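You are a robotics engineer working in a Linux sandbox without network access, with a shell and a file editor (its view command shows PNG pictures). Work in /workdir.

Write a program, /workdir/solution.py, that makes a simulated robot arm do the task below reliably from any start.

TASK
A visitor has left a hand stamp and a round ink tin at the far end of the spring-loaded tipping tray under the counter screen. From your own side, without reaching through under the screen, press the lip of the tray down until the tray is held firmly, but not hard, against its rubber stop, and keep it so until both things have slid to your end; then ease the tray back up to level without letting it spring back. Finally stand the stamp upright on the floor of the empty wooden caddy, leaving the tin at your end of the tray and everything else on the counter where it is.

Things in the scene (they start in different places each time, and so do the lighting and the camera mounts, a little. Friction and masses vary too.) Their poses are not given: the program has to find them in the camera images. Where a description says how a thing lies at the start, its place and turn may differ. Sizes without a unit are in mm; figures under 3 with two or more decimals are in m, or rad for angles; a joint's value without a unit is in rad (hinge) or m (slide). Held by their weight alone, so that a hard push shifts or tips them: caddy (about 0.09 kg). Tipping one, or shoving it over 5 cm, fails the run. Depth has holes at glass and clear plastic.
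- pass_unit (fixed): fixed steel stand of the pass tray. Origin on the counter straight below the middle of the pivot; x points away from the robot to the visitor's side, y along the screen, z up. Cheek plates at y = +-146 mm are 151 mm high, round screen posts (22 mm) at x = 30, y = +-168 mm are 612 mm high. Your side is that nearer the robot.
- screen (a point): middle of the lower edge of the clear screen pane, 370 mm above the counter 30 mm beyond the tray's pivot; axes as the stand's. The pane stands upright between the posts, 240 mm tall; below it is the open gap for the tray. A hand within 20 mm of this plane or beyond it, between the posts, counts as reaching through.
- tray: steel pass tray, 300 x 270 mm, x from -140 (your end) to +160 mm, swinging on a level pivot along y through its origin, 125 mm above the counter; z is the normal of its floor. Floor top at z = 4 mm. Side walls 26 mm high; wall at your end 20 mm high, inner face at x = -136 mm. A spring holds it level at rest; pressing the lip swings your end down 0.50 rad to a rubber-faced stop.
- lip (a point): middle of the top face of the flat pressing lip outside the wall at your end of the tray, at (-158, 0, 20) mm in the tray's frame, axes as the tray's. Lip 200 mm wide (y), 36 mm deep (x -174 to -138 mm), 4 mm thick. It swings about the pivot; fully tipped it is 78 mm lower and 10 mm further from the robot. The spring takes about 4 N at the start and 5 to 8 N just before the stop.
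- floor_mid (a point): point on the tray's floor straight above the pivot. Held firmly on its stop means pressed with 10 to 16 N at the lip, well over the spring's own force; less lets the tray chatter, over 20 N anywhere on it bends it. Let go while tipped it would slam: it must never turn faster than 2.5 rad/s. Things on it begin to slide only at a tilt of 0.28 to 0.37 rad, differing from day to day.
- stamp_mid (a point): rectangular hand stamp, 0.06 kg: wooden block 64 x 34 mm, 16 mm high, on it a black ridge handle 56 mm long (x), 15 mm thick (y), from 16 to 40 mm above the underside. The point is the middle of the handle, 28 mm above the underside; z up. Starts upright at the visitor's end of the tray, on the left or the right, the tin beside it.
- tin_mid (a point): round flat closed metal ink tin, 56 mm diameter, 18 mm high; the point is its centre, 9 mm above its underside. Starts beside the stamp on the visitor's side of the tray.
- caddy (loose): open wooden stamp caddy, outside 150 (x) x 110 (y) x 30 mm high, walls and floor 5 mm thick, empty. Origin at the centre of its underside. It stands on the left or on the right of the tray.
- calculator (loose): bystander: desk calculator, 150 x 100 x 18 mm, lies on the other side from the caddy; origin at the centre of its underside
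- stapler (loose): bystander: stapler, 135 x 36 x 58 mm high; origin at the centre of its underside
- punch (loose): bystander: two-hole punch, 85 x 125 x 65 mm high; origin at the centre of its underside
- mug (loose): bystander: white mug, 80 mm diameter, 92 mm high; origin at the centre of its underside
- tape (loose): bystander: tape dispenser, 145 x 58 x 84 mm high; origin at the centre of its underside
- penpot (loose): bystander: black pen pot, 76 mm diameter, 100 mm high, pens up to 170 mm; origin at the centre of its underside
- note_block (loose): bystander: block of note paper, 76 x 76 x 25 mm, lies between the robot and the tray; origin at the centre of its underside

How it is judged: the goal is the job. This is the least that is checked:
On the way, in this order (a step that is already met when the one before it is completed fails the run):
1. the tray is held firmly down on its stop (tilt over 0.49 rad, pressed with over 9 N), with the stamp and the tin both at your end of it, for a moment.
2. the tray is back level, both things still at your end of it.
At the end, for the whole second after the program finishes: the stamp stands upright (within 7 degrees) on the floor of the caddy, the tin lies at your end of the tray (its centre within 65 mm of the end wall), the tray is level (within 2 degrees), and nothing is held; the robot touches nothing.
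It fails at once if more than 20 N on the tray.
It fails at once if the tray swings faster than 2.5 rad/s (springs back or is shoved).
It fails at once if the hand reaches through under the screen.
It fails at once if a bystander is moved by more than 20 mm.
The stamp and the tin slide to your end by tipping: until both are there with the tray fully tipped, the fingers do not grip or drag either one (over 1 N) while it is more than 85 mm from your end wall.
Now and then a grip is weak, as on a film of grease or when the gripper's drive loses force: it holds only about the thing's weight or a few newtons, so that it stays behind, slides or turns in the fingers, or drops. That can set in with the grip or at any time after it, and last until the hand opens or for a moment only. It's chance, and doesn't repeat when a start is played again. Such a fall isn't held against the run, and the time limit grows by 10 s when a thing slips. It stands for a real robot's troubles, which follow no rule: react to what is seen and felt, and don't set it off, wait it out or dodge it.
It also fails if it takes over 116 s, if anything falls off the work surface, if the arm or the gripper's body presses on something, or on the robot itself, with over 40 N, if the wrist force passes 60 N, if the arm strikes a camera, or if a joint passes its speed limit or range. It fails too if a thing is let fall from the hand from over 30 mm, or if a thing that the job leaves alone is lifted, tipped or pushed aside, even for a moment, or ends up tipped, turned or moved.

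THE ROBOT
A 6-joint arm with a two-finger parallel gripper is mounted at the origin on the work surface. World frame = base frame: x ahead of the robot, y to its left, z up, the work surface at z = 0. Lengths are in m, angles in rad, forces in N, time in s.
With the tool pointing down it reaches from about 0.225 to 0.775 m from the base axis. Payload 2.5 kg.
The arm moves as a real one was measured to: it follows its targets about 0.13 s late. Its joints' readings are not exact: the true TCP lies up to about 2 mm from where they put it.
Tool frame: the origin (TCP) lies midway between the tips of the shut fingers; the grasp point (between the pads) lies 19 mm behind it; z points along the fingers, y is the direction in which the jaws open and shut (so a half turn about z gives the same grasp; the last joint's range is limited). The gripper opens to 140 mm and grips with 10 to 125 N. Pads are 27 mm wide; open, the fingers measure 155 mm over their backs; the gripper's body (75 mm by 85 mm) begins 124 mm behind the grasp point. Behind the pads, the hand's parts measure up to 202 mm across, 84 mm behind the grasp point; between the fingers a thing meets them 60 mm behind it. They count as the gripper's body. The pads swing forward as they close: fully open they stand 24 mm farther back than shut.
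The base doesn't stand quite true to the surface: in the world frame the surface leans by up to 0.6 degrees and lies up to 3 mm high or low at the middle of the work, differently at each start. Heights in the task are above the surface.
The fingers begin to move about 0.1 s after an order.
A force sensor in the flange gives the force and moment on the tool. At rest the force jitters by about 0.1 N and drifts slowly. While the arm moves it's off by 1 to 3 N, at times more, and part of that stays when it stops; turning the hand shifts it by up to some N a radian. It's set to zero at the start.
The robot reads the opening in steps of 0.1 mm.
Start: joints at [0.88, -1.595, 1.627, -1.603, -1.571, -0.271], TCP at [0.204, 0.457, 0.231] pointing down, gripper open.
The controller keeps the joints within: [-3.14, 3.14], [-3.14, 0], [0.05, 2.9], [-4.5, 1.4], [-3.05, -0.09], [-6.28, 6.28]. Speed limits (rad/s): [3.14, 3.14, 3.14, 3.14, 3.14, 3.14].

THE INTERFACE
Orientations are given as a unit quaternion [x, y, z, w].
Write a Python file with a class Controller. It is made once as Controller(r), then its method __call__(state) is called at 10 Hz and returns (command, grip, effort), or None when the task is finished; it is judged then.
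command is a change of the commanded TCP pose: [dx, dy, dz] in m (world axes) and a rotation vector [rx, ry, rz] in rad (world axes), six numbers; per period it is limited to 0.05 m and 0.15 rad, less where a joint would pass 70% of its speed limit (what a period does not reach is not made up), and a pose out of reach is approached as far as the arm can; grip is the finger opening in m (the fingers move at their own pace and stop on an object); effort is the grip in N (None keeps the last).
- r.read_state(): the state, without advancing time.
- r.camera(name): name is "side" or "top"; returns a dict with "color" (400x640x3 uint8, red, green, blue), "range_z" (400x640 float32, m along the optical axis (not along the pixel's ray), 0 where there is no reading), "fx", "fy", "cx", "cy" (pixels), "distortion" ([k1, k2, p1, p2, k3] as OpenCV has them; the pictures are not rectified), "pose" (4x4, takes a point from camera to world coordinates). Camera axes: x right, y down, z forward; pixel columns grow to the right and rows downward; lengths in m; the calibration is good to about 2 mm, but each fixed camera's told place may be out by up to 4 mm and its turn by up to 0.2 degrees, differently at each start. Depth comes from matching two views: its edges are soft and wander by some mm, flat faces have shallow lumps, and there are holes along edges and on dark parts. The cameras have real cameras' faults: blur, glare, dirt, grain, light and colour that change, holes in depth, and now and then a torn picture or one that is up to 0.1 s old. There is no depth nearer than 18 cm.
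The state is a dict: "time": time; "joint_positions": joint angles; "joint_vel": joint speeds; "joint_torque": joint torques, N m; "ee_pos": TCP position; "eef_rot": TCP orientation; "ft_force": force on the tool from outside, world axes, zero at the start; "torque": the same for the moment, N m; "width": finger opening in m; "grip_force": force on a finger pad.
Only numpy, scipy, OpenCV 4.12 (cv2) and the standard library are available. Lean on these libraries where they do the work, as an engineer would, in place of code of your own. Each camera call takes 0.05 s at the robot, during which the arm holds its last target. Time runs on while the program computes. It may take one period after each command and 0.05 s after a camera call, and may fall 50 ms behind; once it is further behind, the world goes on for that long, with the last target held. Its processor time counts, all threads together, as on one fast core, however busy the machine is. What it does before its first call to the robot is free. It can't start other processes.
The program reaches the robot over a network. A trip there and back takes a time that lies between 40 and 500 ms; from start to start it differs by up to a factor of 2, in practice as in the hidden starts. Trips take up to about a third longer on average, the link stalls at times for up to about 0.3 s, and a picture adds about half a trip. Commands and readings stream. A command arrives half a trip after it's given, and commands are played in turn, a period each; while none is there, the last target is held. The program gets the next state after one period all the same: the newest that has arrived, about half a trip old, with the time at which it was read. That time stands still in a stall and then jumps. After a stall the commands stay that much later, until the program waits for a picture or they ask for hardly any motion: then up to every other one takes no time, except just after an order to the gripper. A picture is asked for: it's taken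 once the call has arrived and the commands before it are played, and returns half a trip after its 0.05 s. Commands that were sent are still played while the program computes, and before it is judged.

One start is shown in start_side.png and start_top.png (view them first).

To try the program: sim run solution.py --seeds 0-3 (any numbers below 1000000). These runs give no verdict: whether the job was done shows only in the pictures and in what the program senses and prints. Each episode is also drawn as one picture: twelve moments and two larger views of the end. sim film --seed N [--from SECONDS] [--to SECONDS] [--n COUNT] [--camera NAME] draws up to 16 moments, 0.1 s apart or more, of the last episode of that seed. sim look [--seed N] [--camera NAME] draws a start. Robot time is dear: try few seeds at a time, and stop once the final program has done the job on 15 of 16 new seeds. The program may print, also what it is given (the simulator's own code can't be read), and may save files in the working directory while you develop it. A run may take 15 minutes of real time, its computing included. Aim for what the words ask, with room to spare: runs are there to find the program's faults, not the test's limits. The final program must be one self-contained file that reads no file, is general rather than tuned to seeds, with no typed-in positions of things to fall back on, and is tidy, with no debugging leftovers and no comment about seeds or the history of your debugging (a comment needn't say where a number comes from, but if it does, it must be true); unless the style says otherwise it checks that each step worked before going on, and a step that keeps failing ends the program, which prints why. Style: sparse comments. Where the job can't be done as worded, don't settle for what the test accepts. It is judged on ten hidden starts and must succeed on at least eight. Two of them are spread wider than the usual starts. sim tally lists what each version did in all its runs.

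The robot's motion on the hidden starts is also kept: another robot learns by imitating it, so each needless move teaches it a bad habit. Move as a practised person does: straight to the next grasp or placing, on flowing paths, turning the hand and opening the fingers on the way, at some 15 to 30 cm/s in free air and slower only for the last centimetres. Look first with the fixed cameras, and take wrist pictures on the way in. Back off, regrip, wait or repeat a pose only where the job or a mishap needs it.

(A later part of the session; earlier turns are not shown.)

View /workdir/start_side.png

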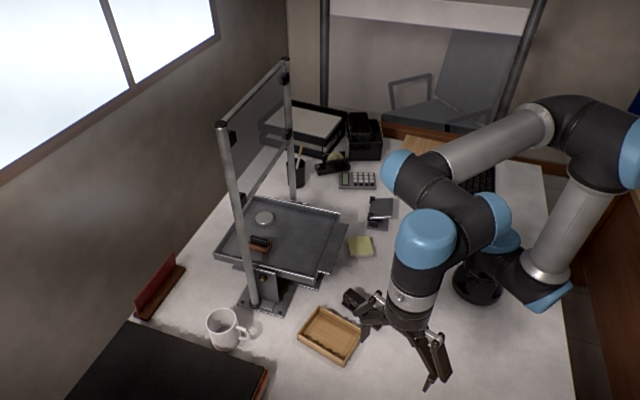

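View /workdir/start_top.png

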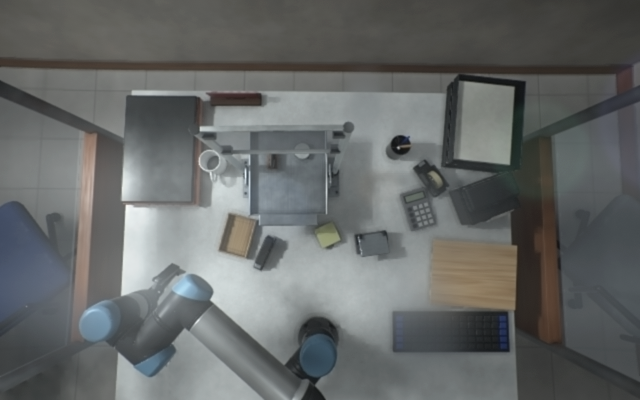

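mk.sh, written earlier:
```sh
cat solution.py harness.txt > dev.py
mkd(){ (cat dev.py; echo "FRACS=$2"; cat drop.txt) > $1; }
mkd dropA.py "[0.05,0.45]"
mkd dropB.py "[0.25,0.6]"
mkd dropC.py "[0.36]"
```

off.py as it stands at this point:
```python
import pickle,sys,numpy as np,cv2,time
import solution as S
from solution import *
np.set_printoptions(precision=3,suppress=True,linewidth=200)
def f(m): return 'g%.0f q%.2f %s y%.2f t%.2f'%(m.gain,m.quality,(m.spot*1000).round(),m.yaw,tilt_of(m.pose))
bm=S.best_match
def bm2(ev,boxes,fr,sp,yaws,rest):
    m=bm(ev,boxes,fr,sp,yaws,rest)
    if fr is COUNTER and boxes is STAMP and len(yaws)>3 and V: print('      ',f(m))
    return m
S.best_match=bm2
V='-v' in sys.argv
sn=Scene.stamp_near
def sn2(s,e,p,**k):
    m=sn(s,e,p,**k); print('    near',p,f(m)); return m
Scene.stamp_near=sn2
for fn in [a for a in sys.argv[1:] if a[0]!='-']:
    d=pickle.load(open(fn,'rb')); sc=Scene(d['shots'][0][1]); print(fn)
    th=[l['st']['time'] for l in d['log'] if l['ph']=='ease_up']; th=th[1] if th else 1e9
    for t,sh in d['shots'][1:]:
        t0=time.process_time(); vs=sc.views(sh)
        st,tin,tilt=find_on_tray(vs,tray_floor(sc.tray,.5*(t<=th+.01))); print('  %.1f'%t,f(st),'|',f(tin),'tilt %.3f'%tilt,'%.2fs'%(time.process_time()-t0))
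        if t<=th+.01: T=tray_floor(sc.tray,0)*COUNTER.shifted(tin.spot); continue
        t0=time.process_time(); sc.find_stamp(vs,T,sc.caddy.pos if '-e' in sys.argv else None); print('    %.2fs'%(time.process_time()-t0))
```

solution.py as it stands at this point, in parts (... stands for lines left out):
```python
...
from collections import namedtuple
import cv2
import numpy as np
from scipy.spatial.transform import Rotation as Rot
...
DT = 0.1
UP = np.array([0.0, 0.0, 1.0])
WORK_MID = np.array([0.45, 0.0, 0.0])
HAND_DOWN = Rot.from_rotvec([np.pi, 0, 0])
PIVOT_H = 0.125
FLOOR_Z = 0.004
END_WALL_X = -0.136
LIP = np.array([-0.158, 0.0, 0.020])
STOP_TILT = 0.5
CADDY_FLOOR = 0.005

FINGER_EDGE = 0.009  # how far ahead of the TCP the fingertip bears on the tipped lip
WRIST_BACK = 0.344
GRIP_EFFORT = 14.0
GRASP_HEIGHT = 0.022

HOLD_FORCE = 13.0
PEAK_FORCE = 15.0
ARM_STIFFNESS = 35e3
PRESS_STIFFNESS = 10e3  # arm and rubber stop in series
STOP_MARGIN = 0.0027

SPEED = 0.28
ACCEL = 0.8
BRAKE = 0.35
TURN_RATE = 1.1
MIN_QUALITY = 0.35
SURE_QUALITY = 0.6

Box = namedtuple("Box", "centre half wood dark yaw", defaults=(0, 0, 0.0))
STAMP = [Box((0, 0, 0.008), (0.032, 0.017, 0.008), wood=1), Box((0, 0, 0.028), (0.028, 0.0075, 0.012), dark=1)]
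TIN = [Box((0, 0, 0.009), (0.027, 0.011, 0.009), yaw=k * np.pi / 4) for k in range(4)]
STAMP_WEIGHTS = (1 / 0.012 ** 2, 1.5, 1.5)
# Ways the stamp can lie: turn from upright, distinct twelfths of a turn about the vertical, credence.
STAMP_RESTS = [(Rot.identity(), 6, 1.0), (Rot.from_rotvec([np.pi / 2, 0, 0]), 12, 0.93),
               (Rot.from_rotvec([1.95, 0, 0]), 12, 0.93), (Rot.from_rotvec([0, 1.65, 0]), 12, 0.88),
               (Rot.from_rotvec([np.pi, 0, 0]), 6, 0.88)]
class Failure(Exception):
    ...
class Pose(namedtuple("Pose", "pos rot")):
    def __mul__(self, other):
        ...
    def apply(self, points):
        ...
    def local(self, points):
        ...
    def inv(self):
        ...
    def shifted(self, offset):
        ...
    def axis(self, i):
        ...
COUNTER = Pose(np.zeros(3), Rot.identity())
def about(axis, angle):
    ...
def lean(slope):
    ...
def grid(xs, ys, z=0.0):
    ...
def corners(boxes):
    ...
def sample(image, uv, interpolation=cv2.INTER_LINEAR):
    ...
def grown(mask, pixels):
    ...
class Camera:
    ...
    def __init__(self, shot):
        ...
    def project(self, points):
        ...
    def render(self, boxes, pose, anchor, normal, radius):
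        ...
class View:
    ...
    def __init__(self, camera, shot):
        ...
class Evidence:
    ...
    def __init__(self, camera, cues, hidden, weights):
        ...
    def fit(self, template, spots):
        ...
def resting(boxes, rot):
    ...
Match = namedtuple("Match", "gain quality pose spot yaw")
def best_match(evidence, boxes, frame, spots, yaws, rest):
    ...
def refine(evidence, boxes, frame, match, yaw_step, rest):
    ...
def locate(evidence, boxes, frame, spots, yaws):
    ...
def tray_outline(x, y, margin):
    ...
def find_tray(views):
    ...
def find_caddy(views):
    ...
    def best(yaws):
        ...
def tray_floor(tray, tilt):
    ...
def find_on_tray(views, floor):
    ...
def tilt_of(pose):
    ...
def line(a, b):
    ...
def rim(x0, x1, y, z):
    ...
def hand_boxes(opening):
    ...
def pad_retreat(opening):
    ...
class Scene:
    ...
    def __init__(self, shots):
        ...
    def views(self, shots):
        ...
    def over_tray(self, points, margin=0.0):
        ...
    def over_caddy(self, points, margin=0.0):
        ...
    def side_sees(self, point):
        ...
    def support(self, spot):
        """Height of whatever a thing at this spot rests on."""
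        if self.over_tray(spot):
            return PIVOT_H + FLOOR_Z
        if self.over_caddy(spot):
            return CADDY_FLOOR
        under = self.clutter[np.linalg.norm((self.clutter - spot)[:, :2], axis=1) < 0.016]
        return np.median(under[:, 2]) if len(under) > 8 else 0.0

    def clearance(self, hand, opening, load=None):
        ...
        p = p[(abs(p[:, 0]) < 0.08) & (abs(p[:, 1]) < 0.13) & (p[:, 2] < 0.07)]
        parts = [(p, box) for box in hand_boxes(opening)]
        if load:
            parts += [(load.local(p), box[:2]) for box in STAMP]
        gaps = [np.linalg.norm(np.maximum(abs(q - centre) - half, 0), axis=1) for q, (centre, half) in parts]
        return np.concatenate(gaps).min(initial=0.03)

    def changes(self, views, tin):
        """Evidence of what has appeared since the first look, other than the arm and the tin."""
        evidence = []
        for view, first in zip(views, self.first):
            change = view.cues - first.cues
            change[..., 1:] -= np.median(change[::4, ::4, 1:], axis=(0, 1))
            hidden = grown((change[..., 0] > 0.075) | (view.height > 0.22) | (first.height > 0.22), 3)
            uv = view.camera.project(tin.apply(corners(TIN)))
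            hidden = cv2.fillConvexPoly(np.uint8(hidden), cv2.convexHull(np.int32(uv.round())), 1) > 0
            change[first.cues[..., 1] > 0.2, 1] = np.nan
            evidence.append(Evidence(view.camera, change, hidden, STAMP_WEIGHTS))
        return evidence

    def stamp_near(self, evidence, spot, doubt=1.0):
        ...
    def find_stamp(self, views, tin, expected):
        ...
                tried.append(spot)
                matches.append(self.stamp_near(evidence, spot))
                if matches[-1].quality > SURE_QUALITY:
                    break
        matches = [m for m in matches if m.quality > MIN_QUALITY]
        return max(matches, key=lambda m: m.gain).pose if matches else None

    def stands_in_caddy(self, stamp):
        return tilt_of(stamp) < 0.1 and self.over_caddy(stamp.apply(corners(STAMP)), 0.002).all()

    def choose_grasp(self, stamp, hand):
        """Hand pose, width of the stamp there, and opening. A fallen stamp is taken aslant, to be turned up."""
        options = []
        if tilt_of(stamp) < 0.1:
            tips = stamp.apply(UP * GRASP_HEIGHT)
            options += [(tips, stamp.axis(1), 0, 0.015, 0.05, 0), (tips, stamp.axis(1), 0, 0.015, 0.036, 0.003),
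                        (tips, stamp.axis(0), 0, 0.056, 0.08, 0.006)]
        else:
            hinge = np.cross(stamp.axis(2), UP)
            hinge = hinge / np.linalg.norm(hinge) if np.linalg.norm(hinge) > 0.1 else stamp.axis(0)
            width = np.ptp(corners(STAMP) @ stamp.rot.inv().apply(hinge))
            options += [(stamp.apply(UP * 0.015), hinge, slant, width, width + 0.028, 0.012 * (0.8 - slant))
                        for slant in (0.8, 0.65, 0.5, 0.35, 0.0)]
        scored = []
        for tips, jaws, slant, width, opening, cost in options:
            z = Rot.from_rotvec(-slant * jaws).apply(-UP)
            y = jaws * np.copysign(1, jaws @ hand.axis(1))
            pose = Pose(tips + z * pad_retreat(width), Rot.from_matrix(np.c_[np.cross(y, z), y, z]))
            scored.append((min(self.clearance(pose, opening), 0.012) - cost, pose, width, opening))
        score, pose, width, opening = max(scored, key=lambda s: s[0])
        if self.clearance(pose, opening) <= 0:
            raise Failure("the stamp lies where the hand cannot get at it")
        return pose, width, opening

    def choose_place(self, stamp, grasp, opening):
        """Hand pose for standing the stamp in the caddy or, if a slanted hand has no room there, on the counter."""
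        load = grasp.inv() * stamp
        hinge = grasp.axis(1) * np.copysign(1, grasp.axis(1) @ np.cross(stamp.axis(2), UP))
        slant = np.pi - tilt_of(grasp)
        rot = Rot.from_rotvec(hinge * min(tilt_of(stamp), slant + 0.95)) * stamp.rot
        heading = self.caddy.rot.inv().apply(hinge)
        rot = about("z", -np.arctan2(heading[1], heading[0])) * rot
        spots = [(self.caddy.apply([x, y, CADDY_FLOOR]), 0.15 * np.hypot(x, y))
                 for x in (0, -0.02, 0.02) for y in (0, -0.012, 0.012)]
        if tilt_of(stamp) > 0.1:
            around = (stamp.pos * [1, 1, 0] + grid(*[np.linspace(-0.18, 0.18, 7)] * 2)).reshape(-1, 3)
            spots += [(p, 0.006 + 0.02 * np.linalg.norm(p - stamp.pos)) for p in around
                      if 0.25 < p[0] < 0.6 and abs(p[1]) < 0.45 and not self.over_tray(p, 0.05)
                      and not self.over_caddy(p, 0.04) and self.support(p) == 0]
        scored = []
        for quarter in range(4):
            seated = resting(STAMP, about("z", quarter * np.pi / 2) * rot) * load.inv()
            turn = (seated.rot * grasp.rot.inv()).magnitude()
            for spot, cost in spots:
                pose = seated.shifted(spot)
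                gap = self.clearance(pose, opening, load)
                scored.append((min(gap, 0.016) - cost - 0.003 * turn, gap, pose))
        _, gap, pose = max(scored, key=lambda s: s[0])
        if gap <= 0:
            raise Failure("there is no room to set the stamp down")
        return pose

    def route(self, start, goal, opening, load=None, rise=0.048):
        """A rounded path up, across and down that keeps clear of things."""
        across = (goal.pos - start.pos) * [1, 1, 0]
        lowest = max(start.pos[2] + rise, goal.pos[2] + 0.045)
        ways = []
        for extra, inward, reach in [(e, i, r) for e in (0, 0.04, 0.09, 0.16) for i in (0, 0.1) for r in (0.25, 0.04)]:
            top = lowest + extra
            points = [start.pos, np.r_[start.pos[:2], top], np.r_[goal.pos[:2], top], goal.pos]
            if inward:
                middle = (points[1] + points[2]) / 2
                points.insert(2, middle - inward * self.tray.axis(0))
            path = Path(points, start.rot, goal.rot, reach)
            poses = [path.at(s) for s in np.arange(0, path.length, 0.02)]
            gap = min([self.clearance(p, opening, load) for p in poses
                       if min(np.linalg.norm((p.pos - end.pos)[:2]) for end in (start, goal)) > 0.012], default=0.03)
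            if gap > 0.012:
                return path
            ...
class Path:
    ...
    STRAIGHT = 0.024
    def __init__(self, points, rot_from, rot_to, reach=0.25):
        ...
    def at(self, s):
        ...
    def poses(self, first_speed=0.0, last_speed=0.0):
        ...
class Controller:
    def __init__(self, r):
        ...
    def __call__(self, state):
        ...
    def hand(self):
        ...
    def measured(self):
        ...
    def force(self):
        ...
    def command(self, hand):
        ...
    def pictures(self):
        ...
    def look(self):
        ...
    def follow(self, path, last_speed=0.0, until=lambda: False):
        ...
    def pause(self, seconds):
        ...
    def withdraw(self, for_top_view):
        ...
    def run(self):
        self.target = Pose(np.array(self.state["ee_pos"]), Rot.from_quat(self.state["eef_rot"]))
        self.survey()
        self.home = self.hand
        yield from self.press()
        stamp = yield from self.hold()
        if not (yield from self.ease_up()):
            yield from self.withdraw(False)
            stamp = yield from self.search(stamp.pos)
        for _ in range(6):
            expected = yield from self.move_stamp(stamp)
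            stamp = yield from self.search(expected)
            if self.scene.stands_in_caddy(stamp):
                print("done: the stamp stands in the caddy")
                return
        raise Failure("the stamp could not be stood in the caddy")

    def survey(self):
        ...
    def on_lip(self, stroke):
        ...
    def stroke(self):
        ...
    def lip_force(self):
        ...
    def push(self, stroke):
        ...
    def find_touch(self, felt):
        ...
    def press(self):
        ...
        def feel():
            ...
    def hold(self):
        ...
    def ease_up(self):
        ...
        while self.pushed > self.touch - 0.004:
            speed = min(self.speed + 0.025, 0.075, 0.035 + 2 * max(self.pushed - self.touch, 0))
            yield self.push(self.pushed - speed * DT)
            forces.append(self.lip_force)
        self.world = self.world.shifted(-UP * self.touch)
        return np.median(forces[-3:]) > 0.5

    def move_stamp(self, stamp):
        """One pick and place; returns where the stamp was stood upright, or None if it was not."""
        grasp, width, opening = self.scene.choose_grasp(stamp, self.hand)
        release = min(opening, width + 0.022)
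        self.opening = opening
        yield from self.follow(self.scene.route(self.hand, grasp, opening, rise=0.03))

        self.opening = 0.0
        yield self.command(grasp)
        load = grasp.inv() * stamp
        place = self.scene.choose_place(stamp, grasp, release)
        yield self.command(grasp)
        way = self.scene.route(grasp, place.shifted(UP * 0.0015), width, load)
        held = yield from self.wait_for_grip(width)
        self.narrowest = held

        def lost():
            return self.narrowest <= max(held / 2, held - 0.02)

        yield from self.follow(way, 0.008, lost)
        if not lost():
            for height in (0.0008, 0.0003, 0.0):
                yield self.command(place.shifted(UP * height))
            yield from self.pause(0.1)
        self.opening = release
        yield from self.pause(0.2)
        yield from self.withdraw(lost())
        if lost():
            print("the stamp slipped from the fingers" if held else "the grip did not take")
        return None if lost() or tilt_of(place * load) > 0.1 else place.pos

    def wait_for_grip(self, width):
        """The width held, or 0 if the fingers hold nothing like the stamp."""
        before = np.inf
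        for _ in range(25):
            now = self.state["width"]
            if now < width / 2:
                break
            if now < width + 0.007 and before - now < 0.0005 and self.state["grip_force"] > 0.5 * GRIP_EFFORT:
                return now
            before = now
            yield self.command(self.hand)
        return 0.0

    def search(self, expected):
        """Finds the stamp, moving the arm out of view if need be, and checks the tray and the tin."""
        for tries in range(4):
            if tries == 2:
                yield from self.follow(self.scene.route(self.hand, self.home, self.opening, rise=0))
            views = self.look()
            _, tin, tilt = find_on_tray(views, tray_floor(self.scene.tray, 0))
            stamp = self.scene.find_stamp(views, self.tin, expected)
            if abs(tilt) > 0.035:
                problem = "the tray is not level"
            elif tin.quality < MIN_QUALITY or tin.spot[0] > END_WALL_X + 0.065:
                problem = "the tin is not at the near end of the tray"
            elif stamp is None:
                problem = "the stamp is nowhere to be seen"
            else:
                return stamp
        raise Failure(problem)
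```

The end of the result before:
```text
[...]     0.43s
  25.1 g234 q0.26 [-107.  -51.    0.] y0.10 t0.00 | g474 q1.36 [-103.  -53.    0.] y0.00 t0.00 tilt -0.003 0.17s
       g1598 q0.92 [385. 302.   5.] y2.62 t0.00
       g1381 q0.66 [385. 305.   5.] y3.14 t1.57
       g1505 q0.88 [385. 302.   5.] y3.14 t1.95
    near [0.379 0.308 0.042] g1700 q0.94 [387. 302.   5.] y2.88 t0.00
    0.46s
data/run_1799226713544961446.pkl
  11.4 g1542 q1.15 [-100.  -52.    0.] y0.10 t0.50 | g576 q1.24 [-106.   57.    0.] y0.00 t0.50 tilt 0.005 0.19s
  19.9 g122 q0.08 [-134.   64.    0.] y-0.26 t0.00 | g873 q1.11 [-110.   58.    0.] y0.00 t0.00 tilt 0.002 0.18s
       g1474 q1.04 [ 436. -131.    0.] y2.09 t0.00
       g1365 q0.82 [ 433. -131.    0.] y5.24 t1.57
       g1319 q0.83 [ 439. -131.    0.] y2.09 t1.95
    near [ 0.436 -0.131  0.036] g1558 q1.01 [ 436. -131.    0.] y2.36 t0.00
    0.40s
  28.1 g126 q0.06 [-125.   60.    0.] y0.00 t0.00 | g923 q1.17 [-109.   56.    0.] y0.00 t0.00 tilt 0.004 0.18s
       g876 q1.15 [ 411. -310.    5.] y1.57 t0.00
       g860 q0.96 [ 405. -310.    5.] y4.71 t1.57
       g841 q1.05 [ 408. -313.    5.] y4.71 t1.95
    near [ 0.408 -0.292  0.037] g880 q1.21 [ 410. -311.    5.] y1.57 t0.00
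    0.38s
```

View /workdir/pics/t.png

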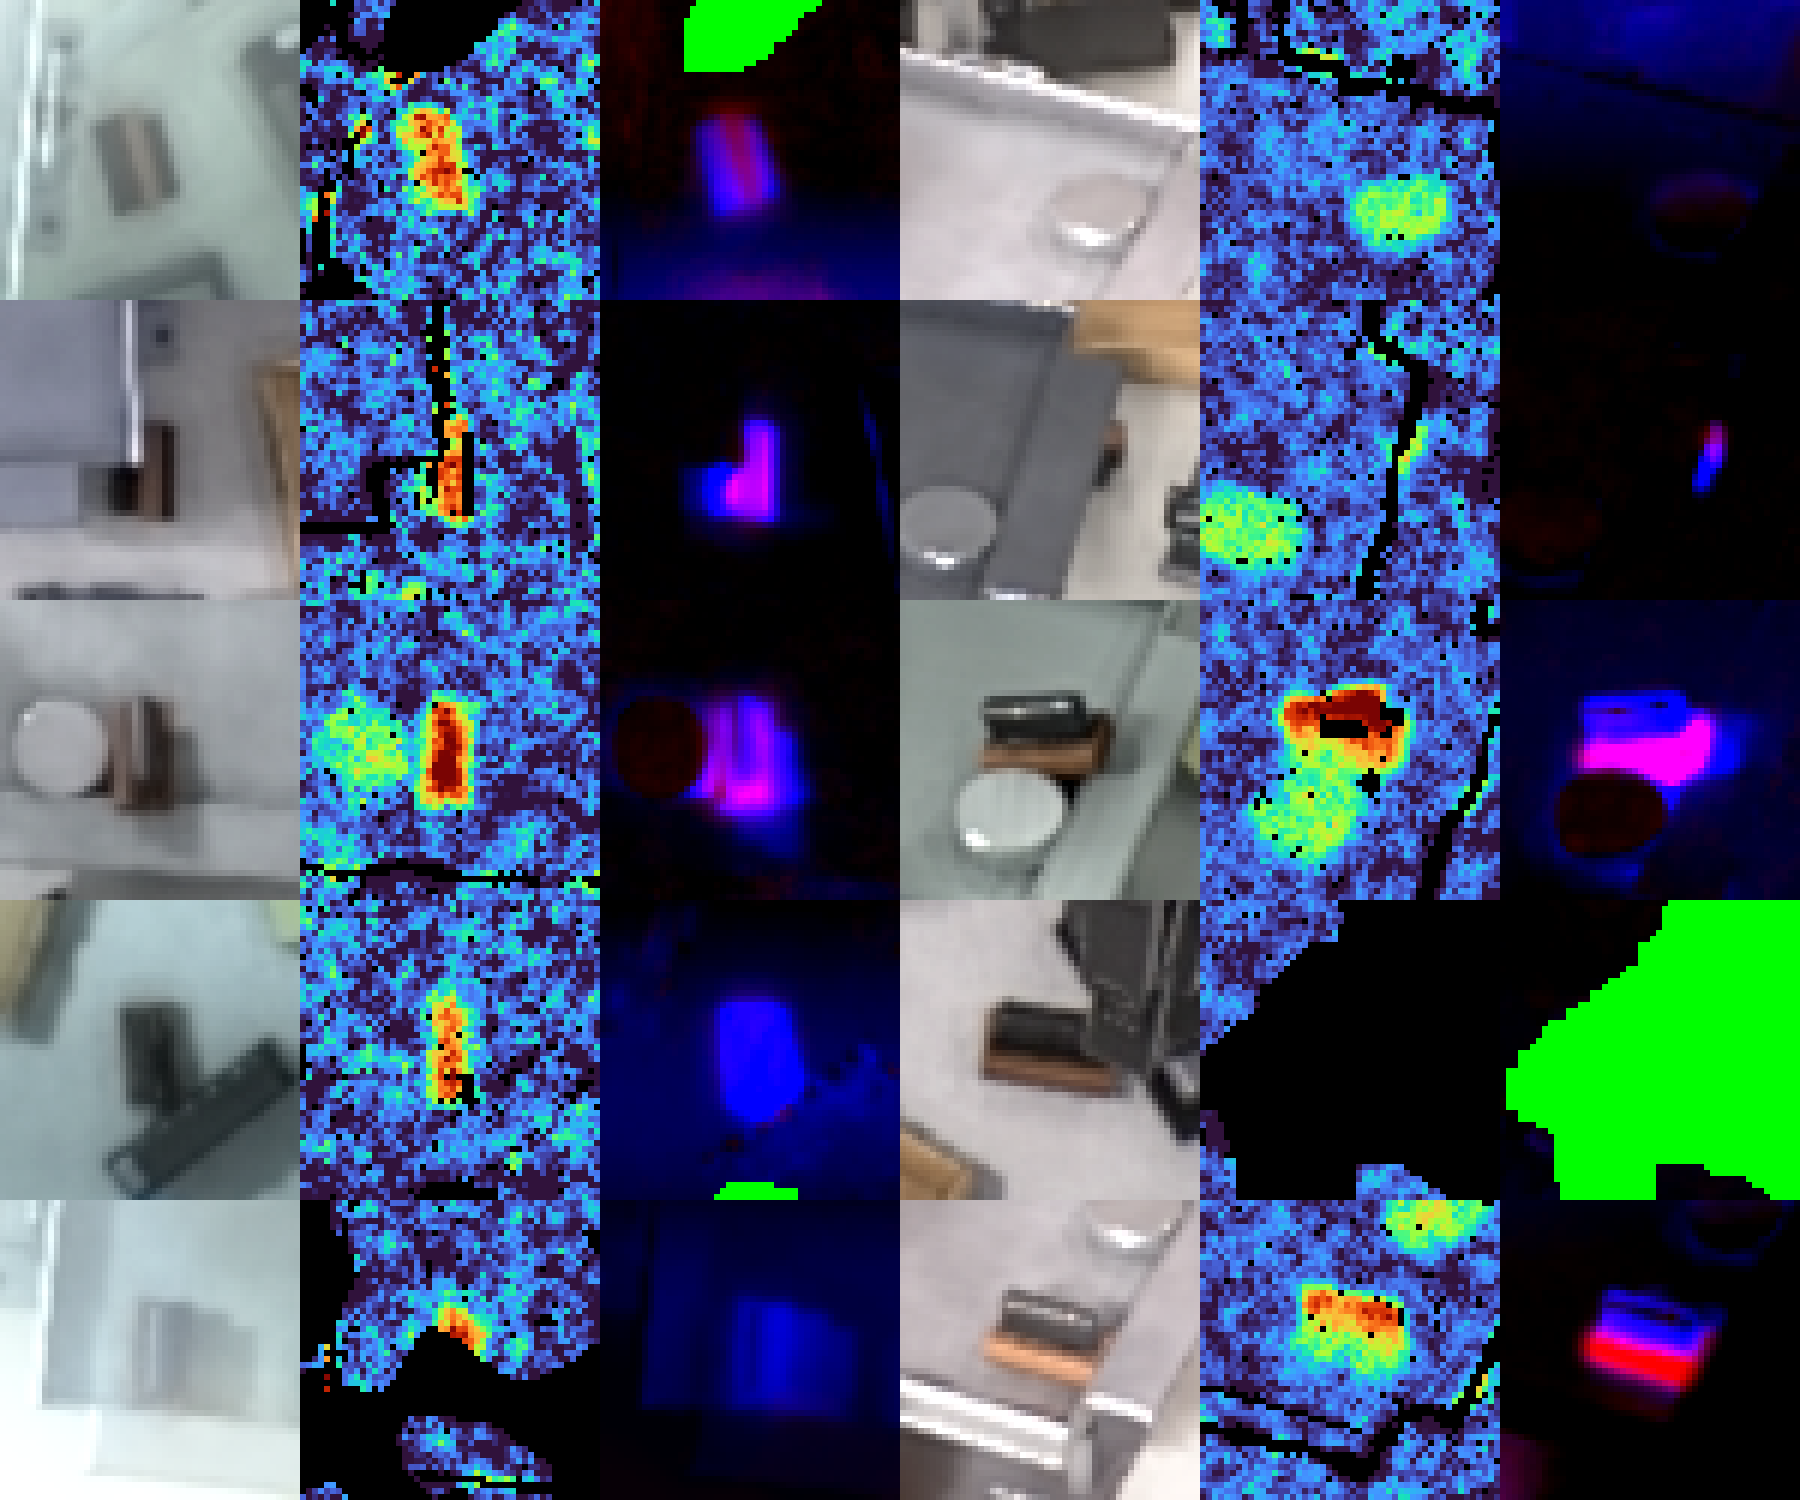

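```bash
cd /workdir; python3 - <<'E'
s=open('solution.py').read()
def rep(a,b):
    global s
    assert a in s,a
    s=s.replace(a,b)
rep('''STAMP = [Box((0, 0, 0.008), (0.032, 0.017, 0.008), wood=1), Box((0, 0, 0.028), (0.028, 0.0075, 0.012), dark=1)]''',
'''STAMP = [Box((0, 0, 0.001), (0.031, 0.016, 0.001), dark=1),
         Box((0, 0, 0.009), (0.032, 0.017, 0.007), wood=1, dark=0.4),
         Box((0, 0, 0.028), (0.028, 0.0075, 0.012), dark=1)]''')
rep("GRASP_HEIGHT = 0.022\n","GRASP_HEIGHT = 0.022\nGRIP_GAP = 0.0128  # just under the handle, so that emptied fingers do not shut above a dropped stamp\n")
a=s.index('    def changes('); b=s.index('    def stands_in_caddy')
s=s[:a]+'''    def changes(self, views, tin, ceiling):
        """Evidence of what has appeared below the ceiling since the first look, other than the arm and the tin."""
        evidence = []
        for view, first in zip(views, self.first):
            change = view.cues - first.cues
            change[..., 1:] -= np.median(change[::4, ::4, 1:], axis=(0, 1))
            hidden = grown((change[..., 0] > 0.075) | (view.height > ceiling) | (first.height > ceiling), 2)
            uv = view.camera.project(tin.apply(corners(TIN)))
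            hidden = cv2.fillConvexPoly(np.uint8(hidden), cv2.convexHull(np.int32(uv.round())), 1) > 0
            change[first.cues[..., 1] > 0.2, 1] = np.nan
            evidence.append(Evidence(view.camera, change, hidden, STAMP_WEIGHTS))
        return evidence

    def stamp_near(self, views, tin, spot, doubt=1.0):
        """Best match near the spot; more doubt asks for more proof that the stamp has fallen over."""
        base = self.support(spot)
        evidence = self.changes(views, tin, base + 0.08)
        spots = np.r_[spot[:2], base] + grid(*[np.linspace(-0.036, 0.036, 25)] * 2)
        rough = [(best_match(evidence, STAMP, COUNTER, spots, np.arange(turns) * np.pi / 6, rest), rest, odds ** doubt)
                 for rest, turns, odds in STAMP_RESTS]
        rough.sort(key=lambda r: -r[0].gain * r[2])
        fine = [(refine(evidence, STAMP, COUNTER, match, np.pi / 6, rest), odds) for match, rest, odds in rough[:2]]
        return max(fine, key=lambda f: f[0].gain * f[1])[0]

    def find_stamp(self, views, tin, stood_at):
        """The stamp however it lies: where it was stood, or else wherever something small and new stands out."""
        matches = [] if stood_at is None else [self.stamp_near(views, tin, stood_at, doubt=4.0)]
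        if matches and matches[0].quality > MIN_QUALITY:
            return matches[0].pose
        marks = []
        for view, e in zip(views, self.changes(views, tin, 0.22)):
            raised, tinted = (cv2.GaussianBlur(c, (0, 0), 3) for c in (e.values[..., 0], e.values[..., 1:].sum(2)))
            near = (abs(view.points - WORK_MID)[..., :2] < [0.3, 0.58]).all(2) & (view.height > 0)
            mark = np.maximum(raised / STAMP_WEIGHTS[0] - 0.004, 0) * tinted * near
            for _ in range(2):
                _, strength, _, (u, v) = cv2.minMaxLoc(mark)
                marks.append((strength, view.points[v, u]))
                cv2.circle(mark, (u, v), 15, 0, -1)
        tried = []
        for strength, spot in sorted(marks, key=lambda m: -m[0]):
            if strength > 0.002 and all(np.linalg.norm(spot - t) > 0.035 for t in tried):
                tried.append(spot)
                matches.append(self.stamp_near(views, tin, spot))
                if matches[-1].quality > SURE_QUALITY:
                    break
        matches = [m for m in matches if m.quality > MIN_QUALITY]
        return max(matches, key=lambda m: m.gain).pose if matches else None

'''+s[b:]
rep('''        if self.over_tray(spot):
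            return PIVOT_H''','''        if self.over_tray(spot) and spot[2] > 0.1:
            return PIVOT_H''')
a=s.index('    def choose_place('); b=s.index('    def route')
s=s[:a]+'''    def choose_place(self, stamp, grasp, opening):
        """Hand pose for setting the stamp down.

        A fallen stamp is turned up as far as the hand may slant. If that is not far enough for it
        to stand, it is laid on a free part of the counter, where it can be taken at a better slant.
        """
        load = grasp.inv() * stamp
        fallen = tilt_of(stamp)
        hinge = grasp.axis(1) * np.copysign(1, grasp.axis(1) @ np.cross(stamp.axis(2), UP))
        turn_up = min(fallen, np.pi - tilt_of(grasp) + MAX_SLANT)
        will_stand = fallen - turn_up < 0.55
        if not will_stand and fallen < 2.5:
            turn_up = 0.0
        heading = self.caddy.rot.inv().apply(hinge)
        rot = about("z", -np.arctan2(heading[1], heading[0])) * Rot.from_rotvec(hinge * turn_up) * stamp.rot

        spots = []
        if will_stand:
            spots += [(self.caddy.apply([x, y, CADDY_FLOOR]), 0.15 * np.hypot(x, y))
                      for x in (0, -0.02, 0.02) for y in (0, -0.012, 0.012)]
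        if fallen > 0.1:
            spots += [(p, 0.006 + 0.01 * np.linalg.norm(p - stamp.pos))
                      for p in grid(np.arange(0.27, 0.5, 0.05), np.arange(-0.35, 0.46, 0.05)).reshape(-1, 3)
                      if not self.over_tray(p, 0.05) and np.linalg.norm(self.obstacles - p, axis=1).min() > 0.07]
        scored = []
        for quarter in range(4):
            seated = resting(STAMP, about("z", quarter * np.pi / 2) * rot) * load.inv()
            turn = (seated.rot * grasp.rot.inv()).magnitude()
            for spot, cost in spots:
                pose = seated.shifted(spot)
                gap = self.clearance(pose, opening, load)
                if not will_stand:
                    gap = min(gap, self.clearance(*self.grasps(pose * load, pose)[0][:2]))
                scored.append((min(gap, 0.016) - cost - 0.003 * turn, gap, pose))
        scored = [s for s in scored if s[1] > 0.002]
        if not scored:
            raise Failure("there is no room to set the stamp down")
        return max(scored, key=lambda s: s[0])[2]

'''+s[b:]
a=s.index('    def choose_grasp('); b=s.index('    def choose_place')
s=s[:a]+'''    @staticmethod
    def grasps(stamp, hand):
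        """(hand pose, opening, width, cost), the best first. A fallen stamp is taken aslant, to be turned up."""
        if tilt_of(stamp) < 0.1:
            tips = stamp.apply(UP * GRASP_HEIGHT)
            options = [(stamp.axis(1), 0, 0.05, 0.015, 0), (stamp.axis(1), 0, 0.036, 0.015, 0.003),
                       (stamp.axis(0), 0, 0.08, 0.056, 0.006)]
        else:
            tips = stamp.apply(UP * 0.014)
            hinge = np.cross(stamp.axis(2), UP)
            hinge = hinge / np.linalg.norm(hinge) if np.linalg.norm(hinge) > 0.1 else stamp.axis(0)
            width = np.ptp(corners(STAMP) @ stamp.rot.inv().apply(hinge))
            options = [(hinge, slant, width + 0.026, width, 0.008 * (0.8 - slant))
                       for slant in (0.8, 0.65, 0.5, 0.25, 0.0, -0.3)]
        grasps = []
        for jaws, slant, opening, width, cost in options:
            z = Rot.from_rotvec(-slant * jaws).apply(-UP)
            y = jaws * np.copysign(1, jaws @ hand.axis(1))
            pose = Pose(tips + z * pad_retreat(width), Rot.from_matrix(np.c_[np.cross(y, z), y, z]))
            grasps.append((pose, opening, width, cost))
        return grasps

    def choose_grasp(self, stamp, hand):
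        scored = [(self.clearance(pose, opening), cost, (pose, opening, width))
                  for pose, opening, width, cost in self.grasps(stamp, hand)]
        scored = [(min(gap, 0.012) - cost, grasp) for gap, cost, grasp in scored if gap > 0]
        if not scored:
            raise Failure("the stamp lies where the hand cannot get at it")
        return max(scored, key=lambda s: s[0])[1]

'''+s[b:]
rep('''        turn_up = min(fallen, np.pi - tilt_of(grasp) + MAX_SLANT)
''','''        slant = np.arcsin(np.cross(grasp.axis(2), -UP) @ hinge)
        turn_up = min(fallen, slant + MAX_SLANT)
''')
rep("GRASP_HEIGHT = 0.022\n","GRASP_HEIGHT = 0.022\nMAX_SLANT = 0.95\n")
a=s.index('    def move_stamp'); b=s.index('    def search')
s=s[:a]+'''    def move_stamp(self, stamp):
        """One pick and place; returns where the stamp was stood upright, or None if it was not."""
        grasp, opening, width = self.scene.choose_grasp(stamp, self.hand)
        load = grasp.inv() * stamp
        release = min(opening, width + 0.022)
        place = self.scene.choose_place(stamp, grasp, release)
        self.opening = opening
        yield from self.follow(self.scene.route(self.hand, grasp, opening, rise=0.03))

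        held = yield from self.grip(opening)
        self.narrowest = held

        def lost():
            return self.narrowest < max(GRIP_GAP + 0.0005, held - 0.02)

        if held:
            release = min(opening, max(release, held + 0.015))
            yield from self.follow(self.scene.route(grasp, place.shifted(UP * 0.0015), held, load), 0.008, lost)
        if not lost():
            for height in (0.0008, 0.0003, 0.0, 0.0):
                yield self.command(place.shifted(UP * height))
        self.opening = release
        if not (held and lost()):
            yield from self.pause(0.2)
        yield from self.withdraw(for_top_view=lost())
        if lost():
            print("the stamp slipped from the fingers" if held else "the grip did not take")
        return None if lost() or tilt_of(place * load) > 0.1 else place.pos

    def grip(self, opening):
        """Closes the fingers, afresh if the grip feels weak; returns the width held, or 0 if there is none."""
        for tries_left in (2, 1, 0):
            self.opening, before = GRIP_GAP, np.inf
            for _ in range(30):
                yield self.command(self.hand)
                time, width = self.state["time"], self.state["width"]
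                if before < opening - 0.004 and before - width < 0.0003 and time > read_at:
                    break
                before, read_at = width, time
            if not GRIP_GAP + 0.0005 < width < opening - 0.004:
                return 0.0
            if self.state["grip_force"] > 0.8 * GRIP_EFFORT or not tries_left:
                return width
            print("the grip feels weak; gripping again")
            self.opening = opening
            for _ in range(20):
                if self.state["width"] > opening - 0.002:
                    break
                yield self.command(self.hand)

'''+s[b:]
rep("self.opening, before = GRIP_GAP, np.inf","self.opening, before, read_at = GRIP_GAP, np.inf, 0.0")
rep("def search(self, expected):","def search(self, stood_at):"); rep("self.tin, expected)","self.tin, stood_at)")
rep('''            expected = yield from self.move_stamp(stamp)
            stamp = yield from self.search(expected)''','''            stood_at = yield from self.move_stamp(stamp)
            stamp = yield from self.search(stood_at)''')
open('solution.py','w').write(s)
h=open('harness.txt').read().replace("l['op']==0]","l['op']==GRIP_GAP]"); open('harness.txt','w').write(h)
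E
sed -i 's/def sn2(s,e,p,\*\*k):/def sn2(s,e,t,p,**k):/; s/sn(s,e,p,/sn(s,e,t,p,/' off.py
cat > lay.txt <<'E'

_H=Controller
class Controller(_H):
    laid=False
    def move_stamp(s,stamp):
        if s.laid: return (yield from super().move_stamp(stamp))
        s.laid=True; sc=s.scene; rng=np.random.default_rng(int(abs(sc.tray.pos[1])*1e5))
        grasp,op,w=sc.choose_grasp(stamp,s.hand); s.opening=op
        yield from s.follow(sc.route(s.hand,grasp,op,rise=.03)); yield from s.grip(op)
        for k in range(5000):
            p=sc.caddy.pos.copy() if INCADDY else np.array([rng.uniform(.3,.5),np.sign(sc.caddy.pos[1])*rng.uniform(.05,.35),0])
            pose=Pose(p+UP*(.06 if INCADDY else .04),about('z',rng.uniform(-1.2,1.2))*about('x',rng.choice([-1,1])*1.0)*HAND_DOWN)
            if sc.clearance(pose,.05,grasp.inv()*stamp)>.015 and (INCADDY or np.linalg.norm(sc.obstacles-p,axis=1).min()>.06): break
        print('  lay',k,p.round(3))
        yield from s.follow(sc.route(grasp,pose,.015,grasp.inv()*stamp)); s.opening=.045; yield from s.pause(.6)
        yield from s.withdraw(True)
E
cat >> mk.sh <<'E'
mkd dropD.py "[0.78]"
(cat dev.py; echo "INCADDY=0"; cat lay.txt) > lay0.py
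(cat dev.py; echo "INCADDY=1"; cat lay.txt) > lay1.py
E
sed -i 's/s.open_for=3;/s.open_for=2;/' drop.txt
sh mk.sh; export OMP_NUM_THREADS=1; python3 off.py -v data/run_17992266292* data/run_17992266331* |  awk '/tilt/{n++} /pkl/{n=0} n==3||n==6'; python3 off.py -e old/* | grep near; mv data/run* old; sim run lay0.py --seeds 16-18;  sim run dropD.py --seeds 19-20
```

```text
  24.4 g145 q0.10 [-129.  -45.    0.] y0.00 t0.00 | g774 q1.25 [-107.  -51.    0.] y0.00 t0.00 tilt -0.003 0.18s
       g860 q1.07 [ 586. -313.    0.] y0.00 t0.00
       g879 q0.93 [ 583. -316.    0.] y0.00 t1.57
       g946 q1.00 [ 583. -316.    0.] y0.00 t1.95
       g543 q0.36 [ 583. -307.    0.] y3.67 t1.65
       g802 q0.55 [ 583. -310.    0.] y0.00 t3.14
    near [ 0.583 -0.31   0.034] g974 q1.04 [ 585. -316.    0.] y0.26 t1.95
    0.43s
  33.5 g192 q0.16 [-136.  -38.    0.] y-0.37 t0.00 | g581 q1.18 [-110.  -51.    0.] y0.00 t0.00 tilt -0.005 0.18s
       g884 q1.10 [ 584. -314.    0.] y0.00 t0.00
       g912 q0.97 [ 581. -317.    0.] y0.00 t1.57
       g948 q1.00 [ 581. -317.    0.] y0.00 t1.95
       g636 q0.38 [ 581. -308.    0.] y0.00 t1.65
       g883 q0.61 [ 581. -311.    0.] y0.00 t3.14
    near [ 0.575 -0.314  0.033] g911 q1.13 [ 583. -315.    0.] y0.26 t0.00
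    0.42s
  28.5 g25 q0.01 [-123.   59.    0.] y0.00 t0.00 | g801 q1.19 [-107.   55.    0.] y0.00 t0.00 tilt 0.001 0.16s
       g721 q1.19 [ 499. -206.    0.] y0.00 t0.00
       g762 q1.20 [ 499. -197.    0.] y3.14 t1.57
       g784 q1.12 [ 496. -203.    0.] y3.14 t1.95
       g518 q0.50 [ 493. -200.    0.] y3.67 t1.65
       g675 q0.70 [ 499. -200.    0.] y0.00 t3.14
    near [ 0.49  -0.203  0.031] g796 q1.25 [ 497. -202.    0.] y3.25 t1.95
    0.42s
  37.1 g30 q0.02 [-119.   64.    0.] y0.00 t0.00 | g828 q1.23 [-107.   58.    0.] y0.00 t0.00 tilt -0.002 0.17s
       g557 q1.08 [ 500. -204.    0.] y0.00 t0.00
       g580 q1.04 [ 500. -195.    0.] y3.14 t1.57
       g612 q1.19 [ 500. -198.    0.] y3.14 t1.95
       g392 q0.37 [ 491. -198.    0.] y3.67 t1.65
       g546 q0.64 [ 500. -198.    0.] y0.00 t3.14
    near [ 0.485 -0.198  0.042] g619 q1.21 [ 498. -199.    0.] y3.25 t1.95
    0.43s
    near [0.525 0.27  0.   ] g1893 q1.14 [522. 269.   5.] y0.10 t0.00
    near [0.525 0.27  0.   ] g2515 q1.05 [522. 269.   5.] y0.10 t0.00
    near [ 0.5   -0.285  0.   ] g960 q1.18 [ 500. -274.    5.] y-0.16 t0.00
    near [ 0.5   -0.285  0.   ] g1732 q1.15 [ 500. -278.    5.] y-0.16 t0.00
    near [0.345 0.425 0.   ] g2054 q0.98 [344. 428.   5.] y-0.16 t0.00
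    near [ 0.57 -0.31  0.  ] g769 q0.96 [ 568. -305.    5.] y0.10 t0.00
    near [0.405 0.28  0.   ] g2007 q1.00 [409. 272.   5.] y0.00 t0.00
    near [ 0.445 -0.29   0.   ] g999 q1.08 [ 442. -284.    5.] y0.00 t0.00
    near [ 0.485 -0.31   0.   ] g807 q0.98 [ 483. -307.    5.] y0.00 t0.00
    near [0.375 0.41  0.   ] g2607 q1.15 [381. 413.   5.] y0.10 t0.00
    near [ 0.395 -0.295  0.   ] g760 q0.84 [ 394. -281.    5.] y0.10 t0.00
    near [0.345 0.355 0.   ] g2100 q1.02 [348. 354.   5.] y-0.16 t0.00
seed 16: ran (20.65 s, 1.02 s of it while the program computed)
  peaks (forces smoothed over 0.04 s; joint_speed as a share of its limit): {'wrist_N': 13.81, 'joint_speed': 0.5}
  printed:
      lay 21 [0.435 0.168 0.   ]
      found t=18.6 [436. 145.   0.] tilt 0.00 z [ 0. -0.  1.]
    stopped: the stamp lies where the hand cannot get at it
    data/run_1799227029744525219.pkl follow@0.0 press@3.3 pause@8.6 ease_up@9.9 follow@11.3 grip@12.6 follow@13.2 pause@15.5 follow@16.1 end@18.0
    tray [0.601 0.023] caddy [0.475 0.395] touch -3.6 stop-expected -0.1 peak 12.4 hold 12.2 release 2.1 looks 3
    place force 9.8 carry w [14.2, 14.3] g [14.8, 16.2] cpu [('press/follow', 0.28), ('hold/pause', 0.23), ('', 0.69)]
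seed 17: ran (29.95 s, 1.52 s of it while the program computed)
  peaks (forces smoothed over 0.04 s; joint_speed as a share of its limit): {'wrist_N': 13.49, 'joint_speed': 0.47}
  printed:
      lay 56 [ 0.39  -0.103  0.   ]
      found t=20.3 [389. -76.   0.] tilt 0.00 z [0. 0. 1.]
      found t=28.0 [ 428. -304.    5.] tilt 0.00 z [0. 0. 1.]
    done: the stamp stands in the caddy
    data/run_1799227037464969091.pkl follow@0.0 press@3.6 pause@9.8 ease_up@11.2 follow@12.6 grip@13.9 follow@14.6 pause@16.9 follow@17.5 follow@19.3 grip@22.9 follow@23.6 move_stamp@25.4 pause@25.8 follow@26.0 end@27.0
    tray [ 0.621 -0.006] caddy [ 0.43  -0.305] touch -0.5 stop-expected 0.7 peak 12.7 hold 12.7 release 3.4 looks 4
    place force 3.4 carry w [14.3, 14.3] g [14.7, 14.9] cpu [('press/follow', 0.3), ('hold/pause', 0.22), ('move_stamp/move_stamp/follow', 0.66), ('', 0.55)]
seed 18: ran (28.61 s, 1.47 s of it while the program computed)
  peaks (forces smoothed over 0.04 s; joint_speed as a share of its limit): {'wrist_N': 13.74, 'joint_speed': 0.4}
  printed:
      lay 41 [0.303 0.061 0.   ]
      found t=18.8 [310.  45.   0.] tilt 0.00 z [0. 0. 1.]
      found t=26.7 [423. 401.   5.] tilt 0.00 z [0. 0. 1.]
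    done: the stamp stands in the caddy
    data/run_1799227035598115996.pkl follow@0.0 press@3.4 pause@8.7 ease_up@10.0 follow@11.4 grip@12.7 follow@13.4 pause@15.6 follow@16.2 follow@18.0 grip@21.2 follow@21.9 move_stamp@24.3 pause@24.7 follow@24.9 end@25.9
    tray [0.593 0.001] caddy [0.43  0.395] touch -0.8 stop-expected -0.4 peak 13.0 hold 12.3 release 3.6 looks 4
    place force 5.7 carry w [14.3, 14.3] g [14.7, 14.9] cpu [('press/follow', 0.29), ('hold/pause', 0.24), ('move_stamp/move_stamp/follow', 0.66), ('', 0.62)]
seed 16 drawn, picture: /workdir/pics/film_55_16.png
seed 17 drawn, picture: /workdir/pics/film_55_17.png
seed 18 drawn, picture: /workdir/pics/film_55_18.png
3 run
seed 19: ran (21.24 s, 0.92 s of it while the program computed)
  peaks (forces smoothed over 0.04 s; joint_speed as a share of its limit): {'wrist_N': 14.22, 'joint_speed': 0.22}
  printed:
      inject at [ 490. -259.   75.] t=15.3
    the stamp slipped from the fingers
      found t=19.3 [ 496. -282.    5.] tilt 0.00 z [0. 0. 1.]
    done: the stamp stands in the caddy
    data/run_1799227066549656484.pkl follow@0.0 press@3.4 pause@8.5 ease_up@9.9 follow@11.3 grip@12.6 follow@13.4 move_stamp@16.0 follow@16.4 end@18.3
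    tray [0.619 0.054] caddy [ 0.49 -0.26] touch -0.1 stop-expected -1.2 peak 12.9 hold 12.4 release 4.1 looks 3
    place force 3.0 
seed 20: stopped at 17.13 s: the force at the wrist passed 60 N (17.13 s, 0.33 s of it while the program computed)
  peaks (forces smoothed over 0.04 s; joint_speed as a share of its limit): {'wrist_N': 68.47, 'joint_speed': 0.25}
  printed:
      inject at [366. 345.  95.] t=16.3
seed 19 drawn, picture: /workdir/pics/film_57_19.png
seed 20 drawn, picture: /workdir/pics/film_57_20.png
2 run
```

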